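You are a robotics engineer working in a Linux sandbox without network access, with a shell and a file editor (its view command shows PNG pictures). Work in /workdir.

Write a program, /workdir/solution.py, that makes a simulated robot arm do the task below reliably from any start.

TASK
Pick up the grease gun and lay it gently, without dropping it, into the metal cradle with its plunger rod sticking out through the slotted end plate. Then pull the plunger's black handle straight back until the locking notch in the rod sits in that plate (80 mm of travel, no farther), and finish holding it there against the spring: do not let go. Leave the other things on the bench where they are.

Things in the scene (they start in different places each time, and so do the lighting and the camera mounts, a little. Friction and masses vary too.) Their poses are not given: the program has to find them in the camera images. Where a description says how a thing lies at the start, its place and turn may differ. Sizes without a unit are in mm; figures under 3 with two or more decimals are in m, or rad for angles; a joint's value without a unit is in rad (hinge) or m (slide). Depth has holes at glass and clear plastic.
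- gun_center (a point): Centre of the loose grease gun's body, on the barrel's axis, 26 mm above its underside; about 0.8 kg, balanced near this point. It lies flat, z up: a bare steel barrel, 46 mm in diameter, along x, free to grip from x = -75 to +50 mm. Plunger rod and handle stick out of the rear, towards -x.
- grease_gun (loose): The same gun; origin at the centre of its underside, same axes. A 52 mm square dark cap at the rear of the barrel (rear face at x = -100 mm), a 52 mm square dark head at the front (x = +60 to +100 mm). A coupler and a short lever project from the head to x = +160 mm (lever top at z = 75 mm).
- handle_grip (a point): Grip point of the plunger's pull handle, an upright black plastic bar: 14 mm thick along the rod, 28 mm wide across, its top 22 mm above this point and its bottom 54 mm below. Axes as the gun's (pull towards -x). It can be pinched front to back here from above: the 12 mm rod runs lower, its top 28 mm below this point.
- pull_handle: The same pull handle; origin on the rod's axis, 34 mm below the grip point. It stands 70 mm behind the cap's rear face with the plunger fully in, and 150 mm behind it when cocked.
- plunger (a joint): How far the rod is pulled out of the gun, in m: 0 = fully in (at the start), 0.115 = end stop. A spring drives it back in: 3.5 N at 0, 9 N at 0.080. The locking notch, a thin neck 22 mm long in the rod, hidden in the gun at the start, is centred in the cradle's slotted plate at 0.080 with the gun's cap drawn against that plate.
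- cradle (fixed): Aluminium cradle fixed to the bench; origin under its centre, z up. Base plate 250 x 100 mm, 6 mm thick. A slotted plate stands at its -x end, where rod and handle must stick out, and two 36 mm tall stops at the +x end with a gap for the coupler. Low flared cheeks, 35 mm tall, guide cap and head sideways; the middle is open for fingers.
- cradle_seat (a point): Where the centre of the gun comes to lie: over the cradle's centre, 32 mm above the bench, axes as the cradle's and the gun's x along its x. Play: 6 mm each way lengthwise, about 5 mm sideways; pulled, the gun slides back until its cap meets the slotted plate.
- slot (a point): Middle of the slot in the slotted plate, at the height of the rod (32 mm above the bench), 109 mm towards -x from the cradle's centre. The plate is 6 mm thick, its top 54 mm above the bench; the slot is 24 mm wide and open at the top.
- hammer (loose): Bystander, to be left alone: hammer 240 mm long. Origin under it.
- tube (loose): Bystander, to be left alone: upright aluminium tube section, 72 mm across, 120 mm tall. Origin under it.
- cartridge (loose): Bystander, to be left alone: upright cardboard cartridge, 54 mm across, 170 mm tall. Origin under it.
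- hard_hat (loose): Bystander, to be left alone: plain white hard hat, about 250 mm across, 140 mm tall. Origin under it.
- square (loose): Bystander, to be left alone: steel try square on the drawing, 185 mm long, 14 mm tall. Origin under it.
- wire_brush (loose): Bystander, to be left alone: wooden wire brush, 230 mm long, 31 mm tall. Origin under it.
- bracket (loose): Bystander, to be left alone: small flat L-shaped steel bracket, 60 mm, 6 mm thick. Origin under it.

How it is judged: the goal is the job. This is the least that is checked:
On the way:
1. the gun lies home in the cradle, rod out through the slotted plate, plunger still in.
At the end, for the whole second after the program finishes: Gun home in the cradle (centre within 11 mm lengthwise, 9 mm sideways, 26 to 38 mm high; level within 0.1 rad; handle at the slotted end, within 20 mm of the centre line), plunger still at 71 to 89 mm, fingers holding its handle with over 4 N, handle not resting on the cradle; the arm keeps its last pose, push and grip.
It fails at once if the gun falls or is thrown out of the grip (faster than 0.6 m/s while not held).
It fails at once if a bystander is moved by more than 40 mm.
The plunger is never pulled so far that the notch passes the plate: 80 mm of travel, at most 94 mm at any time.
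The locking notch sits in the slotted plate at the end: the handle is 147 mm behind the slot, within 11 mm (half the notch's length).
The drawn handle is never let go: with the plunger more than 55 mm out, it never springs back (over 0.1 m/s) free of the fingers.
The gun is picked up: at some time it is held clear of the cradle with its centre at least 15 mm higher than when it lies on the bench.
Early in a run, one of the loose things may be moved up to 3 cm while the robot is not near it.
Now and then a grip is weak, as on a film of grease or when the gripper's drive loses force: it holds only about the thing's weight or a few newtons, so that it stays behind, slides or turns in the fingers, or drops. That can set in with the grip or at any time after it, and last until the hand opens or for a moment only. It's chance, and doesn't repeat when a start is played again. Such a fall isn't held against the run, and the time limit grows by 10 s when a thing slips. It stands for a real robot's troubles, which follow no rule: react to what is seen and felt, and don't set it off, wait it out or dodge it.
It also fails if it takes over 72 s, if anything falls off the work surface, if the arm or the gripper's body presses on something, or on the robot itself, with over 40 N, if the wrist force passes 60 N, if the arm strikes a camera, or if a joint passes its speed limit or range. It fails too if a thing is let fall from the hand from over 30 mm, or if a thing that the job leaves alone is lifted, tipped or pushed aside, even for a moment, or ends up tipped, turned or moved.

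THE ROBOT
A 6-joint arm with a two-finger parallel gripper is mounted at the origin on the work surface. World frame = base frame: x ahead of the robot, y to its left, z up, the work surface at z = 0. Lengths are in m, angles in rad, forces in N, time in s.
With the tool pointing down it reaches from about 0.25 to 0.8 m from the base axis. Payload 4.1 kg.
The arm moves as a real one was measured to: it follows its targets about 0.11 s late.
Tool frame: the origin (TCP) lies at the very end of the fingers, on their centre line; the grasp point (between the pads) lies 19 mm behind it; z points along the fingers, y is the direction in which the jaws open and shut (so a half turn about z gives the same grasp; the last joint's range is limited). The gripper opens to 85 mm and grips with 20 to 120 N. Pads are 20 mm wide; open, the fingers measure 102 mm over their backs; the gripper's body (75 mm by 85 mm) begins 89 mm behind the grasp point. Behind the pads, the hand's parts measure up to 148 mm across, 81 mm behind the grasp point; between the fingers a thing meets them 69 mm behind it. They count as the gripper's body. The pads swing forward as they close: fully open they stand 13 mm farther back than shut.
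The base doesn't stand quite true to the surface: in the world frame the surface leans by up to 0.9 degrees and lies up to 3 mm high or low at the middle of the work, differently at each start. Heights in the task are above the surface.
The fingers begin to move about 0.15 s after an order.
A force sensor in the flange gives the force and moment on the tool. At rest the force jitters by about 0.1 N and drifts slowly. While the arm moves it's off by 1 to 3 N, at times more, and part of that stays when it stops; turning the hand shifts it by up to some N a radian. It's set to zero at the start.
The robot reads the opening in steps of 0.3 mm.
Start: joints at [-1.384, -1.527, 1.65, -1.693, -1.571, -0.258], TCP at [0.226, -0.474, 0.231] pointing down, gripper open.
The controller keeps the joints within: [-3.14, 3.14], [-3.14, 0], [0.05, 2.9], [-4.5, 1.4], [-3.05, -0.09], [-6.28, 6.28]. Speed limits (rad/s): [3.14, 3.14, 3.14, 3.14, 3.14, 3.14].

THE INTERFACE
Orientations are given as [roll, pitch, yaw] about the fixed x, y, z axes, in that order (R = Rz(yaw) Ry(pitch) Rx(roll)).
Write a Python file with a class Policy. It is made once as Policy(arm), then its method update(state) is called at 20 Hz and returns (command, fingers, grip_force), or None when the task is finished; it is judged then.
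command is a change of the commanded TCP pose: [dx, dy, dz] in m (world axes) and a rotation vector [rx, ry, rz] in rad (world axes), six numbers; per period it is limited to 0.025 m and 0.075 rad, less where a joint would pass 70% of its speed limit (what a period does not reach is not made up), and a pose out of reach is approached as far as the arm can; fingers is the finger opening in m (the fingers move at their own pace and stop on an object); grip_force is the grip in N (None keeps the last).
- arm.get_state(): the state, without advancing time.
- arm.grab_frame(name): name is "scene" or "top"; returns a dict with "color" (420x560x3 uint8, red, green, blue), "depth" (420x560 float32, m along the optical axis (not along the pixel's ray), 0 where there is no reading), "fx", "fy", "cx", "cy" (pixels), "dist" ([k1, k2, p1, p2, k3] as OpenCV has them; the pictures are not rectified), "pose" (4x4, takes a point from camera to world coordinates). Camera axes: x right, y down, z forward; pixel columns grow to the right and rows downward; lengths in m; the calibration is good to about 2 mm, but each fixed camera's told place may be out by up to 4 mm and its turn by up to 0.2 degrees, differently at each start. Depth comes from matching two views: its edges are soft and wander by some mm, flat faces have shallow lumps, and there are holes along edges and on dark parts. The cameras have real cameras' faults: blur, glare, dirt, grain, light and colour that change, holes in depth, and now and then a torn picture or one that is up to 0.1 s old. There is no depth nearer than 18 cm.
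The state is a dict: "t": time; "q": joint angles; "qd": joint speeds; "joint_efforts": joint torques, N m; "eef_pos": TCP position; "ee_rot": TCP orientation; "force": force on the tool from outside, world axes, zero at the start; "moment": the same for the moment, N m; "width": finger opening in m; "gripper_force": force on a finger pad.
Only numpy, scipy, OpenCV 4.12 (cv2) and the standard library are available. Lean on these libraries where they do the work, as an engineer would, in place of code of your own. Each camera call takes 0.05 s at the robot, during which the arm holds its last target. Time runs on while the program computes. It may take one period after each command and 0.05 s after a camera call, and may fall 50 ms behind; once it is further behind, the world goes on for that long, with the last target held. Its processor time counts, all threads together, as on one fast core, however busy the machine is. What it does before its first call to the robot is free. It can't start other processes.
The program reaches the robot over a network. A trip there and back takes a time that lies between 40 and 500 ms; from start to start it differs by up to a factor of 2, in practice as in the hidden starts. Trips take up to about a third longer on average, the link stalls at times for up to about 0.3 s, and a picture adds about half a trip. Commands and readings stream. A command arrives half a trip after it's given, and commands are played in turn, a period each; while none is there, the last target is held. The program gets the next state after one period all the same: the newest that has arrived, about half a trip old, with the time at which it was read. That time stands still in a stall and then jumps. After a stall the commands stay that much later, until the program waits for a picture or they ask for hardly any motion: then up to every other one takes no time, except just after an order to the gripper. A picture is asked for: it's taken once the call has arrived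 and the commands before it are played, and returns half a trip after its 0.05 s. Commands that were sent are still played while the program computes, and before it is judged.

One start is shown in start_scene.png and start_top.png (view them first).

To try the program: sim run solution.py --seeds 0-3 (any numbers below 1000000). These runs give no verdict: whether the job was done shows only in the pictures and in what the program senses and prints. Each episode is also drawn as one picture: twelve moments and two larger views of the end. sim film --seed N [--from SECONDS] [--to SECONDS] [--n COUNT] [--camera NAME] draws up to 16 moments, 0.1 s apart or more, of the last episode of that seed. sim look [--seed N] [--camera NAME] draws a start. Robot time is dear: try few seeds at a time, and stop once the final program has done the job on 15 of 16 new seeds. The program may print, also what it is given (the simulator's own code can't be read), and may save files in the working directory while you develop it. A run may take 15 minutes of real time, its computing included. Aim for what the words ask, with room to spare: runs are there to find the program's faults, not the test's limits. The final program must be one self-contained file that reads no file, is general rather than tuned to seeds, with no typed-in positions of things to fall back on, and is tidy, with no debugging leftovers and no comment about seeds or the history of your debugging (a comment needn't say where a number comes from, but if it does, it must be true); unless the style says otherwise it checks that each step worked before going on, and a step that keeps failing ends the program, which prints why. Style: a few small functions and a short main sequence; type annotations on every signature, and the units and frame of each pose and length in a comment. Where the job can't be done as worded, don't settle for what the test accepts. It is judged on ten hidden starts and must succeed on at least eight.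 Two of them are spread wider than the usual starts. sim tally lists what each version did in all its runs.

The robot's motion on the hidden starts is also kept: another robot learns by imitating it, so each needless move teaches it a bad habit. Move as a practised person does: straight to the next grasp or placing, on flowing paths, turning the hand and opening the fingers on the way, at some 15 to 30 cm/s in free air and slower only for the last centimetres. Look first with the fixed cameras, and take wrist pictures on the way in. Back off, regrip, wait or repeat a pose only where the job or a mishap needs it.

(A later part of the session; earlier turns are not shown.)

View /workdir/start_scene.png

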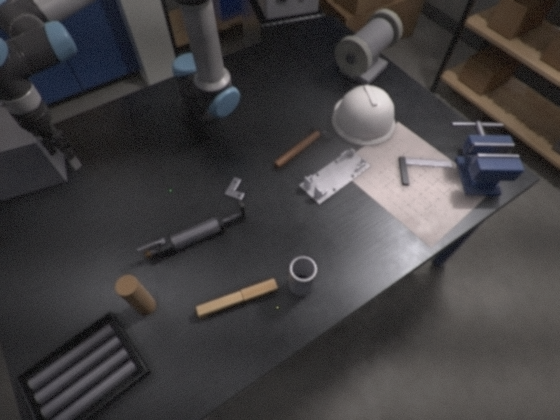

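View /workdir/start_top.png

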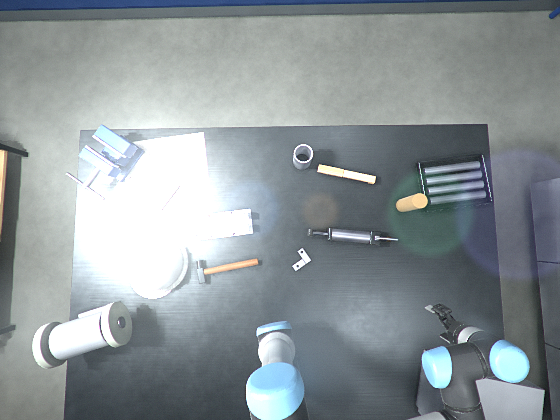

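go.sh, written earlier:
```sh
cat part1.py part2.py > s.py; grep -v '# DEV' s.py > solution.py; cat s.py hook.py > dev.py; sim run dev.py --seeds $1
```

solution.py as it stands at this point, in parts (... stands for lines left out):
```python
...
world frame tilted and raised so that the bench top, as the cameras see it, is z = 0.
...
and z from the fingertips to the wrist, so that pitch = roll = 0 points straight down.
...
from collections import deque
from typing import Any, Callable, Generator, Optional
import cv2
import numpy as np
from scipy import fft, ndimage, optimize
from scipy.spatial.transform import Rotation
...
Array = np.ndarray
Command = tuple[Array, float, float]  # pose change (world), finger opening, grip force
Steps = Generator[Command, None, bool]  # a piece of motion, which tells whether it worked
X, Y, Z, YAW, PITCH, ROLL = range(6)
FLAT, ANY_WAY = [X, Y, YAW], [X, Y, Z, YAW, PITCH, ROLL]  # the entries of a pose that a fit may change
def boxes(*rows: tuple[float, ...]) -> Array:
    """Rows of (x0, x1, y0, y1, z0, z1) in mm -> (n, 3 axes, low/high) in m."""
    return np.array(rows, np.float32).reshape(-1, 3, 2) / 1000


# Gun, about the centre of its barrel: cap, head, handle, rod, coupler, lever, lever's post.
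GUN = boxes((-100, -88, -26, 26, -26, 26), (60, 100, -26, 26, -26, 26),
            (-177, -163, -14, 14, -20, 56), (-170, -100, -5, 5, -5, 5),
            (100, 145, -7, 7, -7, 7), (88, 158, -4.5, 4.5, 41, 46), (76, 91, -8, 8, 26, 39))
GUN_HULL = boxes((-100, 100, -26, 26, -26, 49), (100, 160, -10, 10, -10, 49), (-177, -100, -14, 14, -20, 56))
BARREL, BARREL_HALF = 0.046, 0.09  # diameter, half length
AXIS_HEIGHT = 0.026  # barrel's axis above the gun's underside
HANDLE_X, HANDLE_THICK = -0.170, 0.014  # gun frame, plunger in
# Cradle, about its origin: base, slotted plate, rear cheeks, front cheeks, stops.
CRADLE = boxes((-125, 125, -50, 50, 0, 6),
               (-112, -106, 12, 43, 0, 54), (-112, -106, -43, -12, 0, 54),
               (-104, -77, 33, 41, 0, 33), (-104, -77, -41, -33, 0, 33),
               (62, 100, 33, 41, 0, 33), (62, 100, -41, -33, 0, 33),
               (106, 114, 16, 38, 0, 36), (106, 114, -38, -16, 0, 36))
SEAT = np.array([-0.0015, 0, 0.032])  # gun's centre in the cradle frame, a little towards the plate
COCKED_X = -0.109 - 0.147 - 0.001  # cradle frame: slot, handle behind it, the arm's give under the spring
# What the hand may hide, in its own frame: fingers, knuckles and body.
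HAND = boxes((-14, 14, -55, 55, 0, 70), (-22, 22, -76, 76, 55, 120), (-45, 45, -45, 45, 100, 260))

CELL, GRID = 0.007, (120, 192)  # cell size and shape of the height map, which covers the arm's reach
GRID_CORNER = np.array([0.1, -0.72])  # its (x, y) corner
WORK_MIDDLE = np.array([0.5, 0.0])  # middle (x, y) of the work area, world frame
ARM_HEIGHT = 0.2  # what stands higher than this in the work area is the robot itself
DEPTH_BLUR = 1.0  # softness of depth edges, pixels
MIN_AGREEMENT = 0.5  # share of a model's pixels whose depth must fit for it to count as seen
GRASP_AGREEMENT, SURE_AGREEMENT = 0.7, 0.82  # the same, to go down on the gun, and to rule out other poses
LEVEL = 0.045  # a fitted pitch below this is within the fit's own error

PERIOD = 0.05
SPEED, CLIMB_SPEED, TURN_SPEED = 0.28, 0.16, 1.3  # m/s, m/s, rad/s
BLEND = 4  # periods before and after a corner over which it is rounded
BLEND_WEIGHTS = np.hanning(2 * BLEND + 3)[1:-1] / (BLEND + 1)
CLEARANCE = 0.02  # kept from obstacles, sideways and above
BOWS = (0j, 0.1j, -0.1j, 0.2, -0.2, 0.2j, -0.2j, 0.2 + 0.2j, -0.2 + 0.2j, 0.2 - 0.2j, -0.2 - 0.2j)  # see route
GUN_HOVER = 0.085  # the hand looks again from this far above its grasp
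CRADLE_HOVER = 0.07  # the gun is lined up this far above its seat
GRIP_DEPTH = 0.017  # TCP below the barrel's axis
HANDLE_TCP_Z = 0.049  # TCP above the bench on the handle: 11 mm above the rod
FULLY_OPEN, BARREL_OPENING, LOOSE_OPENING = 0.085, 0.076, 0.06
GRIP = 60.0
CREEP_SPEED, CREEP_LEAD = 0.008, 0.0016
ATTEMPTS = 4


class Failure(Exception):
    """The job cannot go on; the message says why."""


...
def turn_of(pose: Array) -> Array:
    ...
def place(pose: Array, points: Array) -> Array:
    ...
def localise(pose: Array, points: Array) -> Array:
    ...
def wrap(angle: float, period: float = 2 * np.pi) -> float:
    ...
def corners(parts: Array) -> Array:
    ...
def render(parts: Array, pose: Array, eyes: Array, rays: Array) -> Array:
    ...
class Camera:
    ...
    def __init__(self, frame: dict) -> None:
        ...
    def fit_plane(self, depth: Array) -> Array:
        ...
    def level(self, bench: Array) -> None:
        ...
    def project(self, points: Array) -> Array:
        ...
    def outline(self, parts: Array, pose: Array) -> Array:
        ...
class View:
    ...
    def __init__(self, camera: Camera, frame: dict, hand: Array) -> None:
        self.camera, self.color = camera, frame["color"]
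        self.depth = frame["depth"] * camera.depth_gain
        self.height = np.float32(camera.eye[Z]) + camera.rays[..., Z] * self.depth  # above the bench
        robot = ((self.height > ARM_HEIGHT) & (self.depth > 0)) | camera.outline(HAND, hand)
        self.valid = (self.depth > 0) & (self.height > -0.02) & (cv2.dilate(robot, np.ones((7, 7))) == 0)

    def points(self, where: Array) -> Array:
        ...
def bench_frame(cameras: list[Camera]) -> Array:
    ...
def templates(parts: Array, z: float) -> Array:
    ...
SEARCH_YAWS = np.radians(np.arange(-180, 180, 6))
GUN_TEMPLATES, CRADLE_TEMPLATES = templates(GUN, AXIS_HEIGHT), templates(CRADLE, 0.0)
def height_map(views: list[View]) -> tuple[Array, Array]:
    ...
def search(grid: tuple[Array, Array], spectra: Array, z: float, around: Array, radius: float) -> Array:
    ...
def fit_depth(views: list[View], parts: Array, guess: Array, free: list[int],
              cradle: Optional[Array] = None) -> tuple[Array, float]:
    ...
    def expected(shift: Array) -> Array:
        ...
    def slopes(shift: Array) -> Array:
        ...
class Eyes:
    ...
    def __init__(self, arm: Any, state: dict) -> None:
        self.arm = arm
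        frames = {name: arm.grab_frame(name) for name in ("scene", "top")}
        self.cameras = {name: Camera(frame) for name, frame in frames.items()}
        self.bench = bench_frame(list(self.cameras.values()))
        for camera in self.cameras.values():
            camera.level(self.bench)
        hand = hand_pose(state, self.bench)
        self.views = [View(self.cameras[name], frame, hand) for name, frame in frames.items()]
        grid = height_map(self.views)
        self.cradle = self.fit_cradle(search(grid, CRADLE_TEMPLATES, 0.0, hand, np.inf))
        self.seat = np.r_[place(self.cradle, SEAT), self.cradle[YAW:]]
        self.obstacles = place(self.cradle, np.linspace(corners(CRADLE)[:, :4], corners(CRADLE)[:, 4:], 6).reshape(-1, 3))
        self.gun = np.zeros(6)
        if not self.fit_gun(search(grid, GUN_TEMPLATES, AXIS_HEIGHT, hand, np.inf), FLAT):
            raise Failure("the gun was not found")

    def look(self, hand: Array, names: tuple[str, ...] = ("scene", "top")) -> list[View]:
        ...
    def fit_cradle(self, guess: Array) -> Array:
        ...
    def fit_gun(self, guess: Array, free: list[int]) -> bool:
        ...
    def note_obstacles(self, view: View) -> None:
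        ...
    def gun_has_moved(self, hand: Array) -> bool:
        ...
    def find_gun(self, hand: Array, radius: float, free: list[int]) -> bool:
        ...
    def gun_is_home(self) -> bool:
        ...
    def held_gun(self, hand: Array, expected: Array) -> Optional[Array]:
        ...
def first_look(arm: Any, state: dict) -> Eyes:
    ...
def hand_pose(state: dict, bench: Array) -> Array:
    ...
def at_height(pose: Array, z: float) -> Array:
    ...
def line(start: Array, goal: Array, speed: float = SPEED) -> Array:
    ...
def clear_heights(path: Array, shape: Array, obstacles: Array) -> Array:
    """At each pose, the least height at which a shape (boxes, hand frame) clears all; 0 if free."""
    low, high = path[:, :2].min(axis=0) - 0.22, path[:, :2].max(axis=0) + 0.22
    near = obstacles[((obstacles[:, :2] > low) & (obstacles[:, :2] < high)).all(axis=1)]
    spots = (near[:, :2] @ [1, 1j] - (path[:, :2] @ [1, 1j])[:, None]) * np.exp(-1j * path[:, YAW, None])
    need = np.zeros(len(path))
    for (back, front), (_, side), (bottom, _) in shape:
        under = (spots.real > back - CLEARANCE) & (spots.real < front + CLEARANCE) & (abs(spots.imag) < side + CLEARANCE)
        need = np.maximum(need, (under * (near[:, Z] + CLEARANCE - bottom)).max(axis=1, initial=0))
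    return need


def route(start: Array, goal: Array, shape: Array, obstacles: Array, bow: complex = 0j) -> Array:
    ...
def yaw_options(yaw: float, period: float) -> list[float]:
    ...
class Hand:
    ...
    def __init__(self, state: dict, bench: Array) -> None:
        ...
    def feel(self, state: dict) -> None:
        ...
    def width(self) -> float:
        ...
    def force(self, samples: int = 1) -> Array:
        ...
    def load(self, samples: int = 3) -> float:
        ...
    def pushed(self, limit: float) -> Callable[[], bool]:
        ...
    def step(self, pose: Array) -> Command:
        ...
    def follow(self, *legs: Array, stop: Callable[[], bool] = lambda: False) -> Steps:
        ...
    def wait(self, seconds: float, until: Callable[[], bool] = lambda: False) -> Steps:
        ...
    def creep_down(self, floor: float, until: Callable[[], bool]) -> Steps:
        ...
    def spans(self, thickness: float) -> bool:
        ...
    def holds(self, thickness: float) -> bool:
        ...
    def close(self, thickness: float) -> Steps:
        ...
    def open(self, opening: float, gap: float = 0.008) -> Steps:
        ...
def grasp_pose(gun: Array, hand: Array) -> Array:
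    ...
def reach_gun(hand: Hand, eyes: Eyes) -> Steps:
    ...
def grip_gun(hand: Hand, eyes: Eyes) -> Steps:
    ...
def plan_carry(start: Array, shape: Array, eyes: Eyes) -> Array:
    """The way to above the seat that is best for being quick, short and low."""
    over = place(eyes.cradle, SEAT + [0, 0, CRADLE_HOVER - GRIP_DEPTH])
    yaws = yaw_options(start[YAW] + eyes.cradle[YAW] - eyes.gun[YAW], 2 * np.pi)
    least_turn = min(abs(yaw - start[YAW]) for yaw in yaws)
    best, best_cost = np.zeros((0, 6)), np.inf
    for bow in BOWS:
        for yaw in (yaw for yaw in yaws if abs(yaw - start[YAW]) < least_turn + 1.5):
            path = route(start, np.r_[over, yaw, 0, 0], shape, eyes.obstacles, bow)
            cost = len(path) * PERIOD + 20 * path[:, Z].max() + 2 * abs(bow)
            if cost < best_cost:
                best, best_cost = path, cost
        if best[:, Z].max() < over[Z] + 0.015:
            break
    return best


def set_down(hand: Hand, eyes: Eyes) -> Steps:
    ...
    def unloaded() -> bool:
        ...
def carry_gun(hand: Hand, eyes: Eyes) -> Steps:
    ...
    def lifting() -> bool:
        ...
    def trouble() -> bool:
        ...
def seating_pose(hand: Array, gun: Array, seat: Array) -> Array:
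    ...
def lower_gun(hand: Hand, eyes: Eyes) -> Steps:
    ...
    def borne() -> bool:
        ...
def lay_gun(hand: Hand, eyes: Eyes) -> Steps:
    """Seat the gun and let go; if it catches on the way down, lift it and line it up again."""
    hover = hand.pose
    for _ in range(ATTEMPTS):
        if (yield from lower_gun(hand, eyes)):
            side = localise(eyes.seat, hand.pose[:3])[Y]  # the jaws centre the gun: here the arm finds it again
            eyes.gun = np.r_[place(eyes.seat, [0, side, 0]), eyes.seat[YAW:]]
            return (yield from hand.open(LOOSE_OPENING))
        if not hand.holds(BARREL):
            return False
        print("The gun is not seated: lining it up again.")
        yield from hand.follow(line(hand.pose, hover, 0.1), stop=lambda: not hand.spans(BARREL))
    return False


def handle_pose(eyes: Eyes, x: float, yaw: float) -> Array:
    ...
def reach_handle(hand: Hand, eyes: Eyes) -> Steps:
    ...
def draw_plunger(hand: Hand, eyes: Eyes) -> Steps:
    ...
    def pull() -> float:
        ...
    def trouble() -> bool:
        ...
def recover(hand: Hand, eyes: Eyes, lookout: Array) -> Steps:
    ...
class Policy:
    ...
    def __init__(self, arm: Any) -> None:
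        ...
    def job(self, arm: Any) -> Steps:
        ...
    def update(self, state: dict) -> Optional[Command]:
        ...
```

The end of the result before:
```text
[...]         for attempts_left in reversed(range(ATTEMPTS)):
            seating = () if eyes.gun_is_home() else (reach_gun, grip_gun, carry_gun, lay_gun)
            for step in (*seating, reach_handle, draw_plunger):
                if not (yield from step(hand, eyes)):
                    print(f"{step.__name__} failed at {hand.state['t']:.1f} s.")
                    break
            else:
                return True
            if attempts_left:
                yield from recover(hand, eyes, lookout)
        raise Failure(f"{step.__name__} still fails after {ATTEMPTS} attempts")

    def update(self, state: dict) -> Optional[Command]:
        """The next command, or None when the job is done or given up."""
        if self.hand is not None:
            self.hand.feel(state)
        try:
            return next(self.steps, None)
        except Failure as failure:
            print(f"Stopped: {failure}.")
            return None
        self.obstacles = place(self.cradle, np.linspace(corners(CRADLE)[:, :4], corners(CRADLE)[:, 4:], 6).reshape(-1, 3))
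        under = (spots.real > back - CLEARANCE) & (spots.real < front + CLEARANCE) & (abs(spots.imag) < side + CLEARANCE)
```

```bash
cd /workdir; python - <<'E'
def rep(a,b):
    global s
    assert s.count(a)==1,a
    s=s.replace(a,b)
s=open('part2.py').read()
rep("    hover = hand.pose\n","    hover = hand.pose[Z]\n")
rep("line(hand.pose, hover, 0.1), stop=lambda: not hand.spans(BARREL))","line(hand.pose, at_height(hand.pose, hover), 0.1), stop=lambda: not hand.spans(BARREL))")
rep("            if cost < best_cost:\n","""            radii = np.linalg.norm(path[:, :2], axis=1)
            if cost < best_cost and (bow == 0 or EASY_REACH[0] < radii.min() <= radii.max() < EASY_REACH[1]):
""")
rep("        self.obstacles = place(self.cradle, np.linspace(corners(CRADLE)[:, :4], corners(CRADLE)[:, 4:], 6).reshape(-1, 3))",
"        edges = np.linspace(corners(CRADLE)[:, :4], corners(CRADLE)[:, 4:], 6)  # depth reads thin walls too low\n        self.obstacles = place(self.cradle, edges.reshape(-1, 3))")
rep("        under = (spots.real > back - CLEARANCE) & (spots.real < front + CLEARANCE) & (abs(spots.imag) < side + CLEARANCE)\n",
"        under = (spots.real > back - CLEARANCE) & (spots.real < front + CLEARANCE)\n        under &= abs(spots.imag) < side + CLEARANCE\n")
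open('part2.py','w').write(s)
s=open('part1.py').read()
rep('self.camera, self.color = camera, frame["color"]','self.camera = camera')
rep("GUN_HOVER =","EASY_REACH = 0.33, 0.77  # distances from the base's axis between which a bowed path must stay\nGUN_HOVER =")
rep("FULLY_OPEN, BARREL_OPENING, LOOSE_OPENING = 0.085, 0.076, 0.06\nGRIP = 60.0\nCREEP_SPEED, CREEP_LEAD = 0.008, 0.0016\n","FULLY_OPEN, BARREL_OPENING, LOOSE_OPENING = 0.085, 0.076, 0.06  # finger openings, m\nGRIP = 60.0  # N\nCREEP_SPEED, CREEP_LEAD = 0.008, 0.0016  # m/s and m, for the last millimetres before a touch\n")
rep("PERIOD = 0.05\n","PERIOD = 0.05  # s\n")
rep("GUN_HULL = ","# A coarse hull of the gun: body, nose and tail.\nGUN_HULL = ")
rep("# What the hand may hide, in its own frame:","# The room that the hand takes up, in its own frame:")
open('part1.py','w').write(s)
E
cat part1.py part2.py > s.py; grep -v '# DEV' s.py > solution.py; sed -n 280,460p solution.py; sim run solution.py --seeds 100-107 | grep -v drawn
```

```text
        return np.concatenate(result)

    def slopes(shift: Array) -> Array:
        return np.stack([expected(shift + e) - expected(shift - e) for e in np.eye(len(free))], axis=1) / 2

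    shift = optimize.least_squares(lambda s: expected(s) - seen, np.zeros(len(free)), slopes, loss="soft_l1",
                                   f_scale=0.006, x_scale=5.0, xtol=0.05, ftol=2e-3, gtol=None, max_nfev=8).x
    model = expected(shift)
    raised = model > 0.015
    return guess + shift @ basis, float((abs(seen - model)[raised] < 0.01).sum() / max(raised.sum(), 50))




class Eyes:
    """Both fixed cameras, and what they have seen: bench, cradle, gun and obstacle points."""

    def __init__(self, arm: Any, state: dict) -> None:
        self.arm = arm
        frames = {name: arm.grab_frame(name) for name in ("scene", "top")}
        self.cameras = {name: Camera(frame) for name, frame in frames.items()}
        self.bench = bench_frame(list(self.cameras.values()))
        for camera in self.cameras.values():
            camera.level(self.bench)
        hand = hand_pose(state, self.bench)
        self.views = [View(self.cameras[name], frame, hand) for name, frame in frames.items()]
        grid = height_map(self.views)
        self.cradle = self.fit_cradle(search(grid, CRADLE_TEMPLATES, 0.0, hand, np.inf))
        self.seat = np.r_[place(self.cradle, SEAT), self.cradle[YAW:]]
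        edges = np.linspace(corners(CRADLE)[:, :4], corners(CRADLE)[:, 4:], 6)  # depth reads thin walls too low
        self.obstacles = place(self.cradle, edges.reshape(-1, 3))
        self.gun = np.zeros(6)
        if not self.fit_gun(search(grid, GUN_TEMPLATES, AXIS_HEIGHT, hand, np.inf), FLAT):
            raise Failure("the gun was not found")

    def look(self, hand: Array, names: tuple[str, ...] = ("scene", "top")) -> list[View]:
        """New pictures, with the hand at the given pose."""
        return [View(self.cameras[name], self.arm.grab_frame(name), hand) for name in names]

    def fit_cradle(self, guess: Array) -> Array:
        """Fit the cradle in each view, and shift the cameras so that they agree on its place."""
        fits = [(view, *fit_depth([view], CRADLE, guess, FLAT)) for view in self.views]
        fits = [(view, pose) for view, pose, agreement in fits if agreement > MIN_AGREEMENT]
        if not fits:
            raise Failure("the cradle was not found")
        if (abs(fits[0][1] - fits[-1][1]) > [0.018, 0.018, 1, 0.06, 1, 1]).any():
            raise Failure("the cameras disagree on the cradle's place")
        cradle = np.mean([pose for _, pose in fits], axis=0)
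        for view, pose in fits:
            view.camera.eye += (cradle - pose)[:3]
        return cradle

    def fit_gun(self, guess: Array, free: list[int]) -> bool:
        """Locate the lying gun in the latest views; False if they do not bear it out.

        Unless the guess fits very well, the gun is also tried end for end, and in its seat.
        """
        gun, agreement = guess, 0.0
        for start in (guess, guess + [0, 0, 0, np.pi, 0, 0], self.seat):
            if agreement < SURE_AGREEMENT:
                fit = fit_depth(self.views, GUN, start, free, self.cradle)
                gun, agreement = max((gun, agreement), fit, key=lambda pair: pair[1])
        if agreement < GRASP_AGREEMENT or abs(gun[ROLL]) > 0.5 or gun[Z] < AXIS_HEIGHT - 0.008:
            return False
        self.gun = gun
        if gun[Z] < AXIS_HEIGHT + 0.005 and abs(gun[PITCH]) < LEVEL and not self.gun_is_home():
            self.gun[[Z, PITCH, ROLL]] = AXIS_HEIGHT, 0, 0  # flat on the bench
        for view in self.views:
            self.note_obstacles(view)
        return True

    def note_obstacles(self, view: View) -> None:
        """Add what a view shows besides the gun to the obstacle points."""
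        gun = cv2.dilate(view.camera.outline(GUN_HULL, self.gun), np.ones((5, 5)))
        points = np.vstack([self.obstacles, view.points((view.height > 0.018) & (gun == 0))])
        points = points[np.argsort(-points[:, Z])]
        cells = np.round(points[:, :2] / CELL) @ [1, 10000]
        self.obstacles = points[np.unique(cells, return_index=True)[1]]  # the highest in each cell

    def gun_has_moved(self, hand: Array) -> bool:
        """Whether one new picture differs from the last one where the gun lay."""
        before, (now,) = self.views[0], self.look(hand, ("scene",))
        area = (now.camera.outline(GUN_HULL, self.gun) > 0) & now.valid & before.valid
        if area.sum() < 300 or np.mean(abs(now.height - before.height)[area] > 0.015) > 0.08:
            return True
        self.note_obstacles(now)
        return False

    def find_gun(self, hand: Array, radius: float, free: list[int]) -> bool:
        """Look for the gun afresh, within a radius of the hand."""
        self.views = self.look(hand)
        return self.fit_gun(search(height_map(self.views), GUN_TEMPLATES, AXIS_HEIGHT, hand, radius), free)

    def gun_is_home(self) -> bool:
        """Whether the gun, as last located, lies in its seat."""
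        turn = [wrap(self.gun[YAW] - self.cradle[YAW]), *self.gun[PITCH:]]
        error = np.r_[localise(self.cradle, self.gun[:3]) - SEAT, turn]
        return bool((abs(error) < [0.01, 0.009, 0.006, 0.08, LEVEL, 0.25]).all())

    def held_gun(self, hand: Array, expected: Array) -> Optional[Array]:
        """The gun's pose in the grip, or None if it is not seen there."""
        gun, agreement = fit_depth(self.look(hand), GUN, expected, [X, Y, Z, YAW, PITCH], self.cradle)
        centred = abs(localise(expected, gun[:3])[Y]) < 0.014 and abs(gun[YAW] - expected[YAW]) < 0.05
        if agreement < MIN_AGREEMENT or not centred:
            return None
        if abs(gun[PITCH]) < LEVEL:
            gun[PITCH] = 0
        return gun


def first_look(arm: Any, state: dict) -> Eyes:
    """Survey the bench, taking new pictures if the first ones are spoilt."""
    for _ in range(ATTEMPTS):
        try:
            return Eyes(arm, state)
        except Failure as failure:
            print(f"Looking again: {failure}.")
    return Eyes(arm, state)


# ------------------------------------------------------------------------------ motion
def hand_pose(state: dict, bench: Array) -> Array:
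    """The hand's measured pose in the bench frame."""
    turn = bench[:3, :3].T @ Rotation.from_euler("xyz", state["ee_rot"]).as_matrix() @ np.diag([1, -1, -1])
    return np.r_[(state["eef_pos"] - bench[:3, 3]) @ bench[:3, :3], Rotation.from_matrix(turn).as_euler("ZYX")]


def at_height(pose: Array, z: float) -> Array:
    """The same pose at another height."""
    return np.r_[pose[:Z], z, pose[YAW:]]


def line(start: Array, goal: Array, speed: float = SPEED) -> Array:
    """Poses from start to goal at an even pace, one per period."""
    time = max(np.linalg.norm((goal - start)[:3]) / speed, np.linalg.norm((goal - start)[YAW:]) / TURN_SPEED)
    return np.linspace(start, goal, int(np.ceil(time / PERIOD - 1e-6)) + 1)[1:]


def clear_heights(path: Array, shape: Array, obstacles: Array) -> Array:
    """At each pose, the least height at which a shape (boxes, hand frame) clears all; 0 if free."""
    low, high = path[:, :2].min(axis=0) - 0.22, path[:, :2].max(axis=0) + 0.22
    near = obstacles[((obstacles[:, :2] > low) & (obstacles[:, :2] < high)).all(axis=1)]
    spots = (near[:, :2] @ [1, 1j] - (path[:, :2] @ [1, 1j])[:, None]) * np.exp(-1j * path[:, YAW, None])
    need = np.zeros(len(path))
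    for (back, front), (_, side), (bottom, _) in shape:
        under = (spots.real > back - CLEARANCE) & (spots.real < front + CLEARANCE)
        under &= abs(spots.imag) < side + CLEARANCE
        need = np.maximum(need, (under * (near[:, Z] + CLEARANCE - bottom)).max(axis=1, initial=0))
    return need


def route(start: Array, goal: Array, shape: Array, obstacles: Array, bow: complex = 0j) -> Array:
    """A direct move, arched just enough for a shape (boxes, hand frame) to clear the obstacles.

    The bow shifts its middle ahead (real part) and to the left, as shares of its length.
    """
    path = line(start, goal, SPEED / abs(1 + np.pi * complex(abs(bow.real), bow.imag)))
    if len(path) == 0:
        return path
    swing = bow * ((goal - start)[:2] @ [1, 1j]) * np.sin(np.linspace(0, np.pi, len(path) + 1)[1:])
    path[:, :2] += np.c_[swing.real, swing.imag]
    climb = CLIMB_SPEED * PERIOD
    gaps = abs(np.arange(len(path)) - np.arange(len(path))[:, None])
    need = np.maximum(path[:, Z], (clear_heights(path, shape, obstacles) - gaps * climb).max(axis=1))
    path[:, Z] = np.minimum(np.maximum.accumulate(need), np.maximum.accumulate(need[::-1])[::-1])
    lift = line(start, at_height(start, max(start[Z], path[0, Z] - climb)), CLIMB_SPEED)
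    return np.vstack([lift, path, line(path[-1], goal, CLIMB_SPEED)])


def yaw_options(yaw: float, period: float) -> list[float]:
    """The yaws, whole periods apart, that leave the last joint well inside its range."""
    return [y for y in wrap(yaw, period) + period * np.arange(-2, 3) if abs(y) < 5.2]


class Hand:
    """The commanded pose and grip of the hand, and its latest readings."""

    def __init__(self, state: dict, bench: Array) -> None:
        self.bench, self.state = bench, state
        self.pose, self.opening = hand_pose(state, bench), FULLY_OPEN
        self.forces = deque([state["force"]], maxlen=3)
seed 100: ran (15.12 s)
  peaks (forces smoothed over 0.04 s; joint_speed as a share of its limit): {'wrist_N': 13.29, 'joint_speed': 0.47}
  printed:
    Done: the handle is held at the notch against 10.0 N.
seed 101: ran (15.63 s, 0.07 s of it while the program computed)
  peaks (forces smoothed over 0.04 s; joint_speed as a share of its limit): {'wrist_N': 13.61, 'joint_speed': 0.47}
  printed:
    Done: the handle is held at the notch against 10.3 N.
seed 102: ran (15.64 s)
  peaks (forces smoothed over 0.04 s; joint_speed as a share of its limit): {'wrist_N': 14.74, 'joint_speed': 0.32}
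  printed:
    Done: the handle is held at the notch against 9.8 N.
seed 103: ran (15.35 s)
  peaks (forces smoothed over 0.04 s; joint_speed as a share of its limit): {'wrist_N': 18.89, 'joint_speed': 0.47}
  printed:
    Done: the handle is held at the notch against 9.2 N.
seed 104: ran (15.65 s)
  peaks (forces smoothed over 0.04 s; joint_speed as a share of its limit): {'wrist_N': 14.19, 'joint_speed': 0.33}
  printed:
    Done: the handle is held at the notch against 9.6 N.
seed 105: ran (15.92 s)
  peaks (forces smoothed over 0.04 s; joint_speed as a share of its limit): {'wrist_N': 10.85, 'joint_speed': 0.34}
  printed:
    Done: the handle is held at the notch against 10.0 N.
seed 106: ran (15.81 s)
  peaks (forces smoothed over 0.04 s; joint_speed as a share of its limit): {'wrist_N': 12.46, 'joint_speed': 0.51}
  printed:
    Done: the handle is held at the notch against 9.5 N.
seed 107: ran (15.59 s)
  peaks (forces smoothed over 0.04 s; joint_speed as a share of its limit): {'wrist_N': 11.8, 'joint_speed': 0.33}
  printed:
    Done: the handle is held at the notch against 9.7 N.
8 run
```

```bash
cd /workdir; python - <<'E'
import re,ast
s=open('solution.py').read(); t=re.sub(r'\n{4,}','\n\n\n',s); assert ast.dump(ast.parse(s))==ast.dump(ast.parse(t)); open('solution.py','w').write(t)
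E
sim run solution.py --seeds 108-115 | grep -v drawn; sim tally | tail -4
python - <<'E'
import cv2,glob,numpy as np
for k in (0,1):
    ims=[]
    for s in range(100+8*k,108+8*k):
        im=cv2.imread(glob.glob(f'pics/film_*_{s}.png')[0]); t=cv2.resize(im[820:1030,120:460],None,fx=1.4,fy=1.4,interpolation=cv2.INTER_CUBIC); u=cv2.resize(im[760:970,740:1080],None,fx=1.4,fy=1.4,interpolation=cv2.INTER_CUBIC)
        cv2.putText(t,str(s),(5,20),0,.7,(0,255,255),2); ims.append(np.hstack([t,u]))
    cv2.imwrite(f'pics/end{k}.png',np.vstack([np.hstack(ims[i*2:i*2+2]) for i in range(4)]))
E
```

View /workdir/pics/end0.png

View /workdir/pics/end1.png

```text
seed 108: ran (16.36 s, 0.05 s of it while the program computed)
  peaks (forces smoothed over 0.04 s; joint_speed as a share of its limit): {'wrist_N': 14.4, 'joint_speed': 0.5}
  printed:
    Done: the handle is held at the notch against 9.7 N.
seed 109: ran (15.82 s)
  peaks (forces smoothed over 0.04 s; joint_speed as a share of its limit): {'wrist_N': 12.02, 'joint_speed': 0.53}
  printed:
    Done: the handle is held at the notch against 9.9 N.
seed 110: ran (15.21 s)
  peaks (forces smoothed over 0.04 s; joint_speed as a share of its limit): {'wrist_N': 17.63, 'joint_speed': 0.57}
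  printed:
    Done: the handle is held at the notch against 9.8 N.
seed 111: ran (15.42 s, 0.05 s of it while the program computed)
  peaks (forces smoothed over 0.04 s; joint_speed as a share of its limit): {'wrist_N': 12.01, 'joint_speed': 0.31}
  printed:
    Done: the handle is held at the notch against 10.9 N.
seed 112: ran (15.05 s, 0.05 s of it while the program computed)
  peaks (forces smoothed over 0.04 s; joint_speed as a share of its limit): {'wrist_N': 16.15, 'joint_speed': 0.32}
  printed:
    Done: the handle is held at the notch against 9.6 N.
seed 113: ran (15.27 s, 0.07 s of it while the program computed)
  peaks (forces smoothed over 0.04 s; joint_speed as a share of its limit): {'wrist_N': 16.76, 'joint_speed': 0.5}
  printed:
    Done: the handle is held at the notch against 9.9 N.
seed 114: ran (16.37 s)
  peaks (forces smoothed over 0.04 s; joint_speed as a share of its limit): {'wrist_N': 15.94, 'joint_speed': 0.51}
  printed:
    Done: the handle is held at the notch against 9.2 N.
seed 115: ran (15.57 s)
  peaks (forces smoothed over 0.04 s; joint_speed as a share of its limit): {'wrist_N': 12.49, 'joint_speed': 0.5}
  printed:
    Done: the handle is held at the notch against 10.1 N.
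8 run
version 7, dev1.py: 1 runs, on seeds 13; peak wrist force 13 N, highest fall 0 mm, largest shift of a thing to be left alone 0 mm
version 8, dev2.py: 1 runs, on seeds 16; peak wrist force 21 N, highest fall 4 mm, largest shift of a thing to be left alone 0 mm
version 9, solution.py: 8 runs, on seeds 100-107; peak wrist force 19 N, highest fall 0 mm, largest shift of a thing to be left alone 0 mm
version 10, solution.py as it stands: 8 runs, on seeds 108-115; peak wrist force 18 N, highest fall 0 mm, largest shift of a thing to be left alone 0 mm
```

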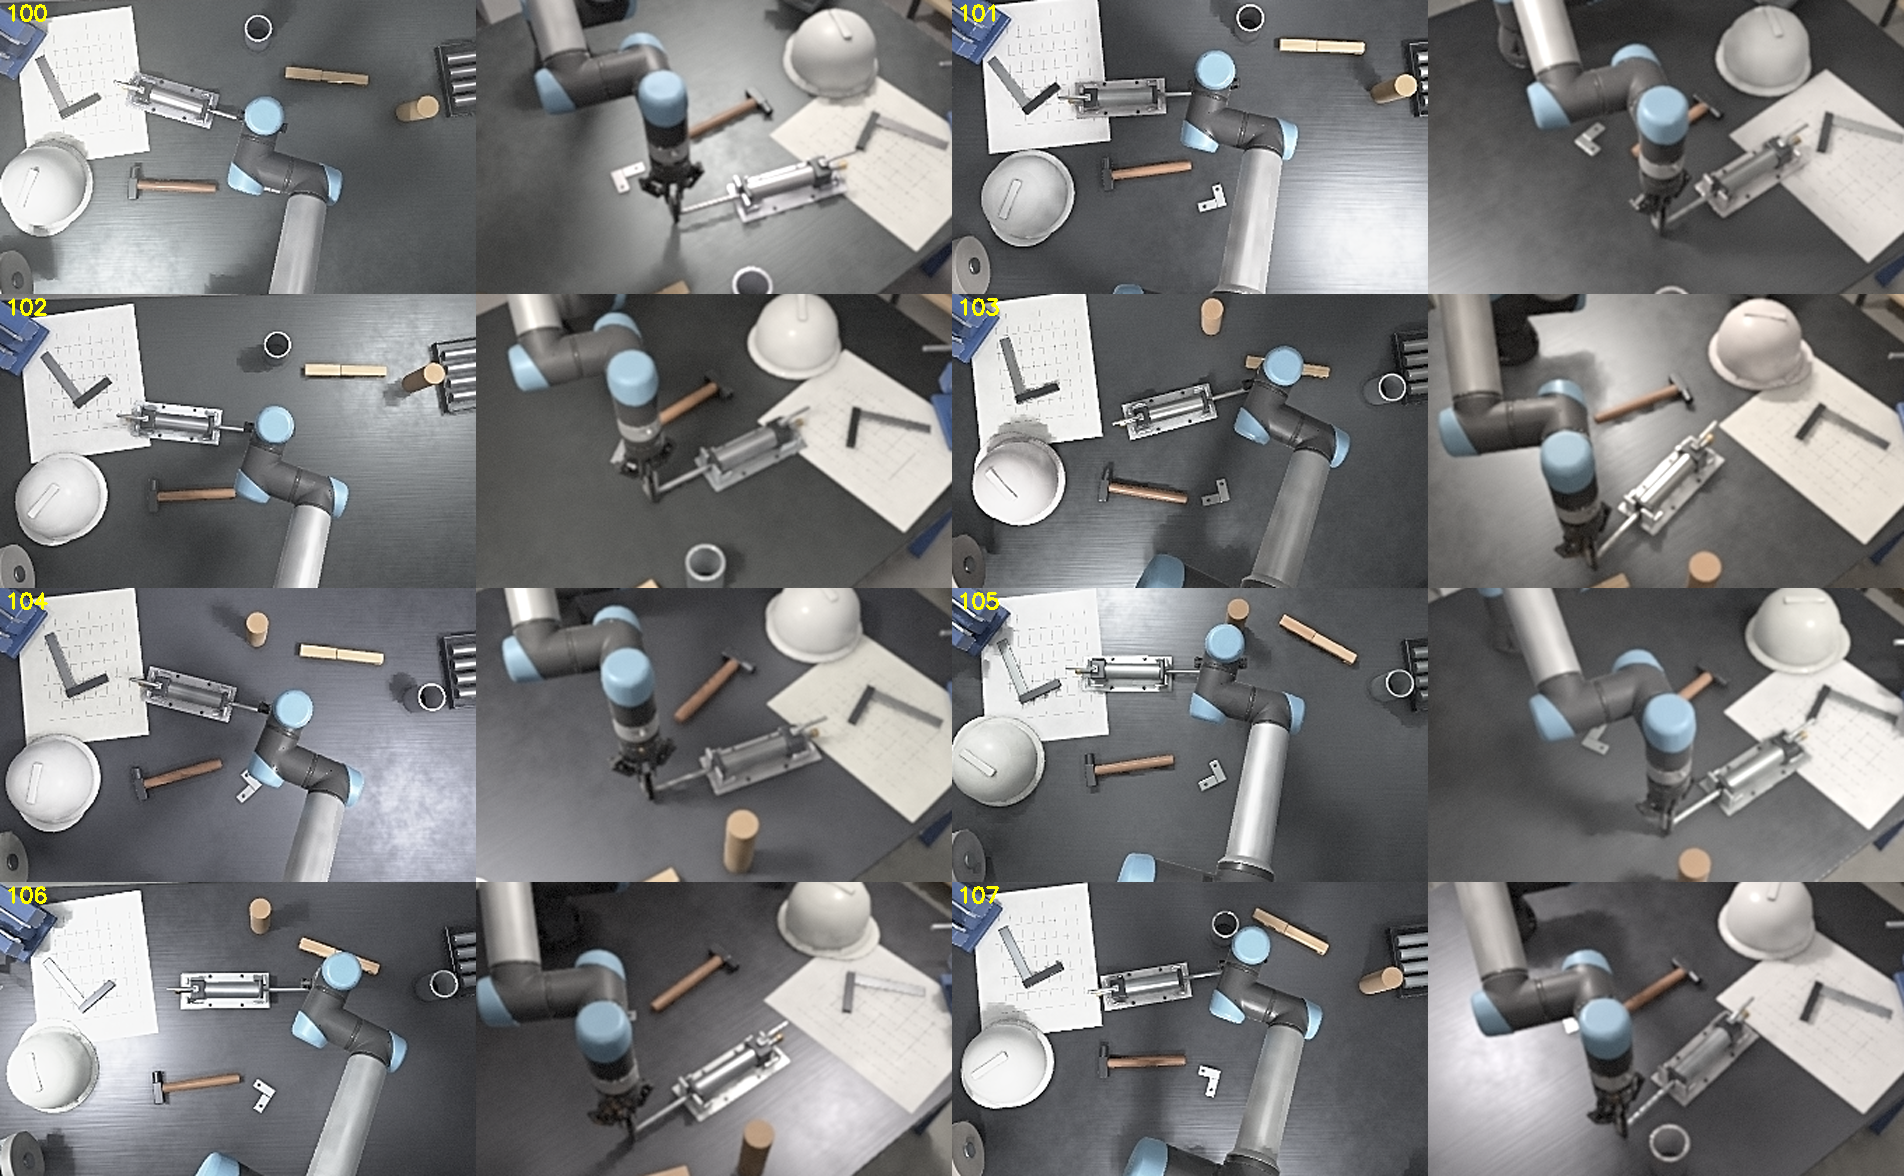

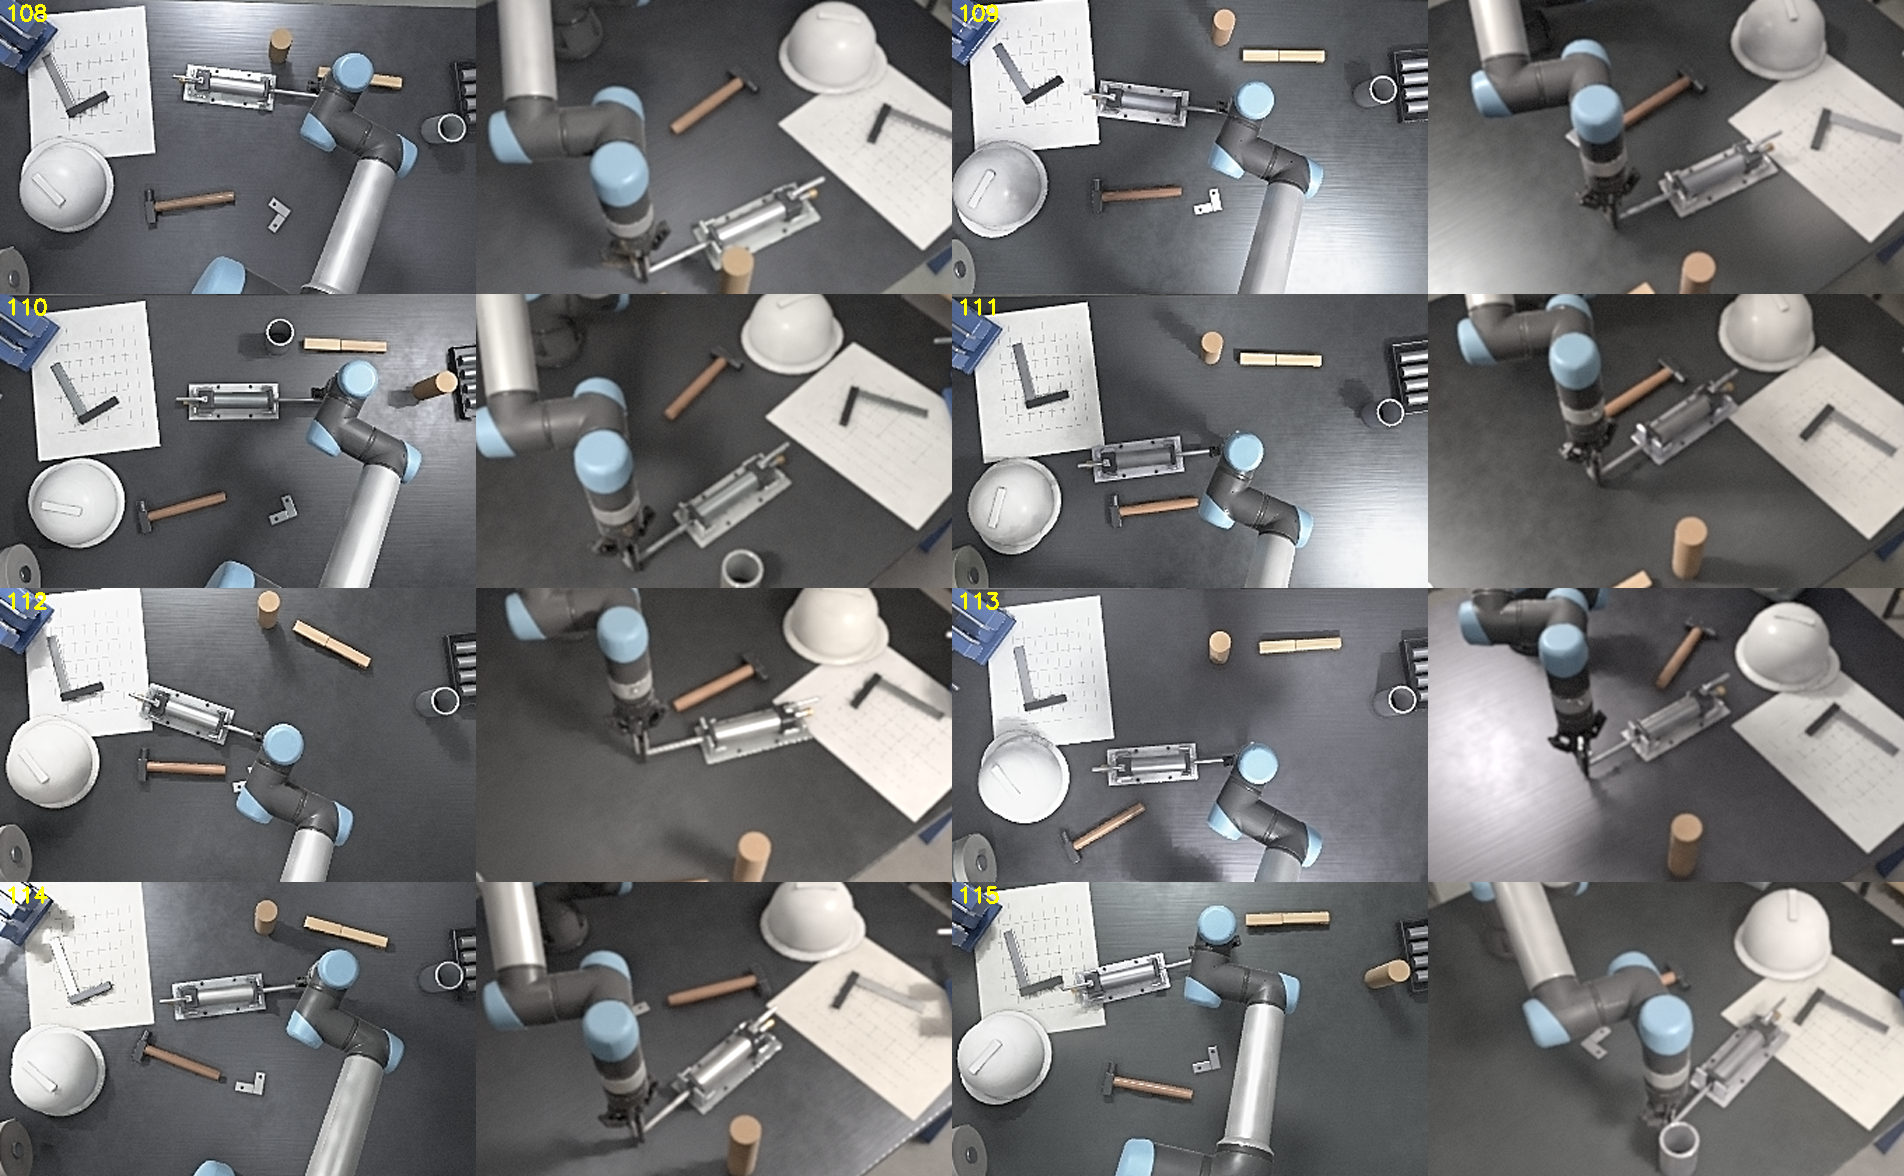

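```bash
cd /workdir; mkdir -p dev && mv cap.py dev*.py fake*.py hook.py p1.py part?.py r.py s.py show.py t?.py u.py v*.py go.sh data dev/; sim tally; grep -nE "DEV|seed|open\(['\"]" solution.py; wc -l solution.py; ls
```

```text
version 1, cap.py: 1 runs, on seeds 0; peak wrist force 0 N, highest fall 0 mm, largest shift of a thing to be left alone 0 mm
version 2, cap.py: 9 runs, on seeds 1-9; peak wrist force 0 N, highest fall 0 mm, largest shift of a thing to be left alone 0 mm
version 3, dev.py: 1 runs, on seeds 3; peak wrist force 19 N, highest fall 0 mm, largest shift of a thing to be left alone 0 mm
version 4, dev.py: 1 runs, on seeds 3; peak wrist force 19 N, highest fall 0 mm, largest shift of a thing to be left alone 0 mm
version 5, dev.py: 6 runs, on seeds 4-9; peak wrist force 24 N, highest fall 0 mm, largest shift of a thing to be left alone 0 mm
version 6, dev.py: 8 runs, on seeds 10-17; peak wrist force 20 N, highest fall 0 mm, largest shift of a thing to be left alone 0 mm
version 7, dev1.py: 1 runs, on seeds 13; peak wrist force 13 N, highest fall 0 mm, largest shift of a thing to be left alone 0 mm
version 8, dev2.py: 1 runs, on seeds 16; peak wrist force 21 N, highest fall 4 mm, largest shift of a thing to be left alone 0 mm
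version 9, solution.py: 8 runs, on seeds 100-107; peak wrist force 19 N, highest fall 0 mm, largest shift of a thing to be left alone 0 mm
version 10, solution.py as it stands: 8 runs, on seeds 108-115; peak wrist force 18 N, highest fall 0 mm, largest shift of a thing to be left alone 0 mm
773 solution.py
dev
pics
solution.py
start_scene.png
start_top.png
```

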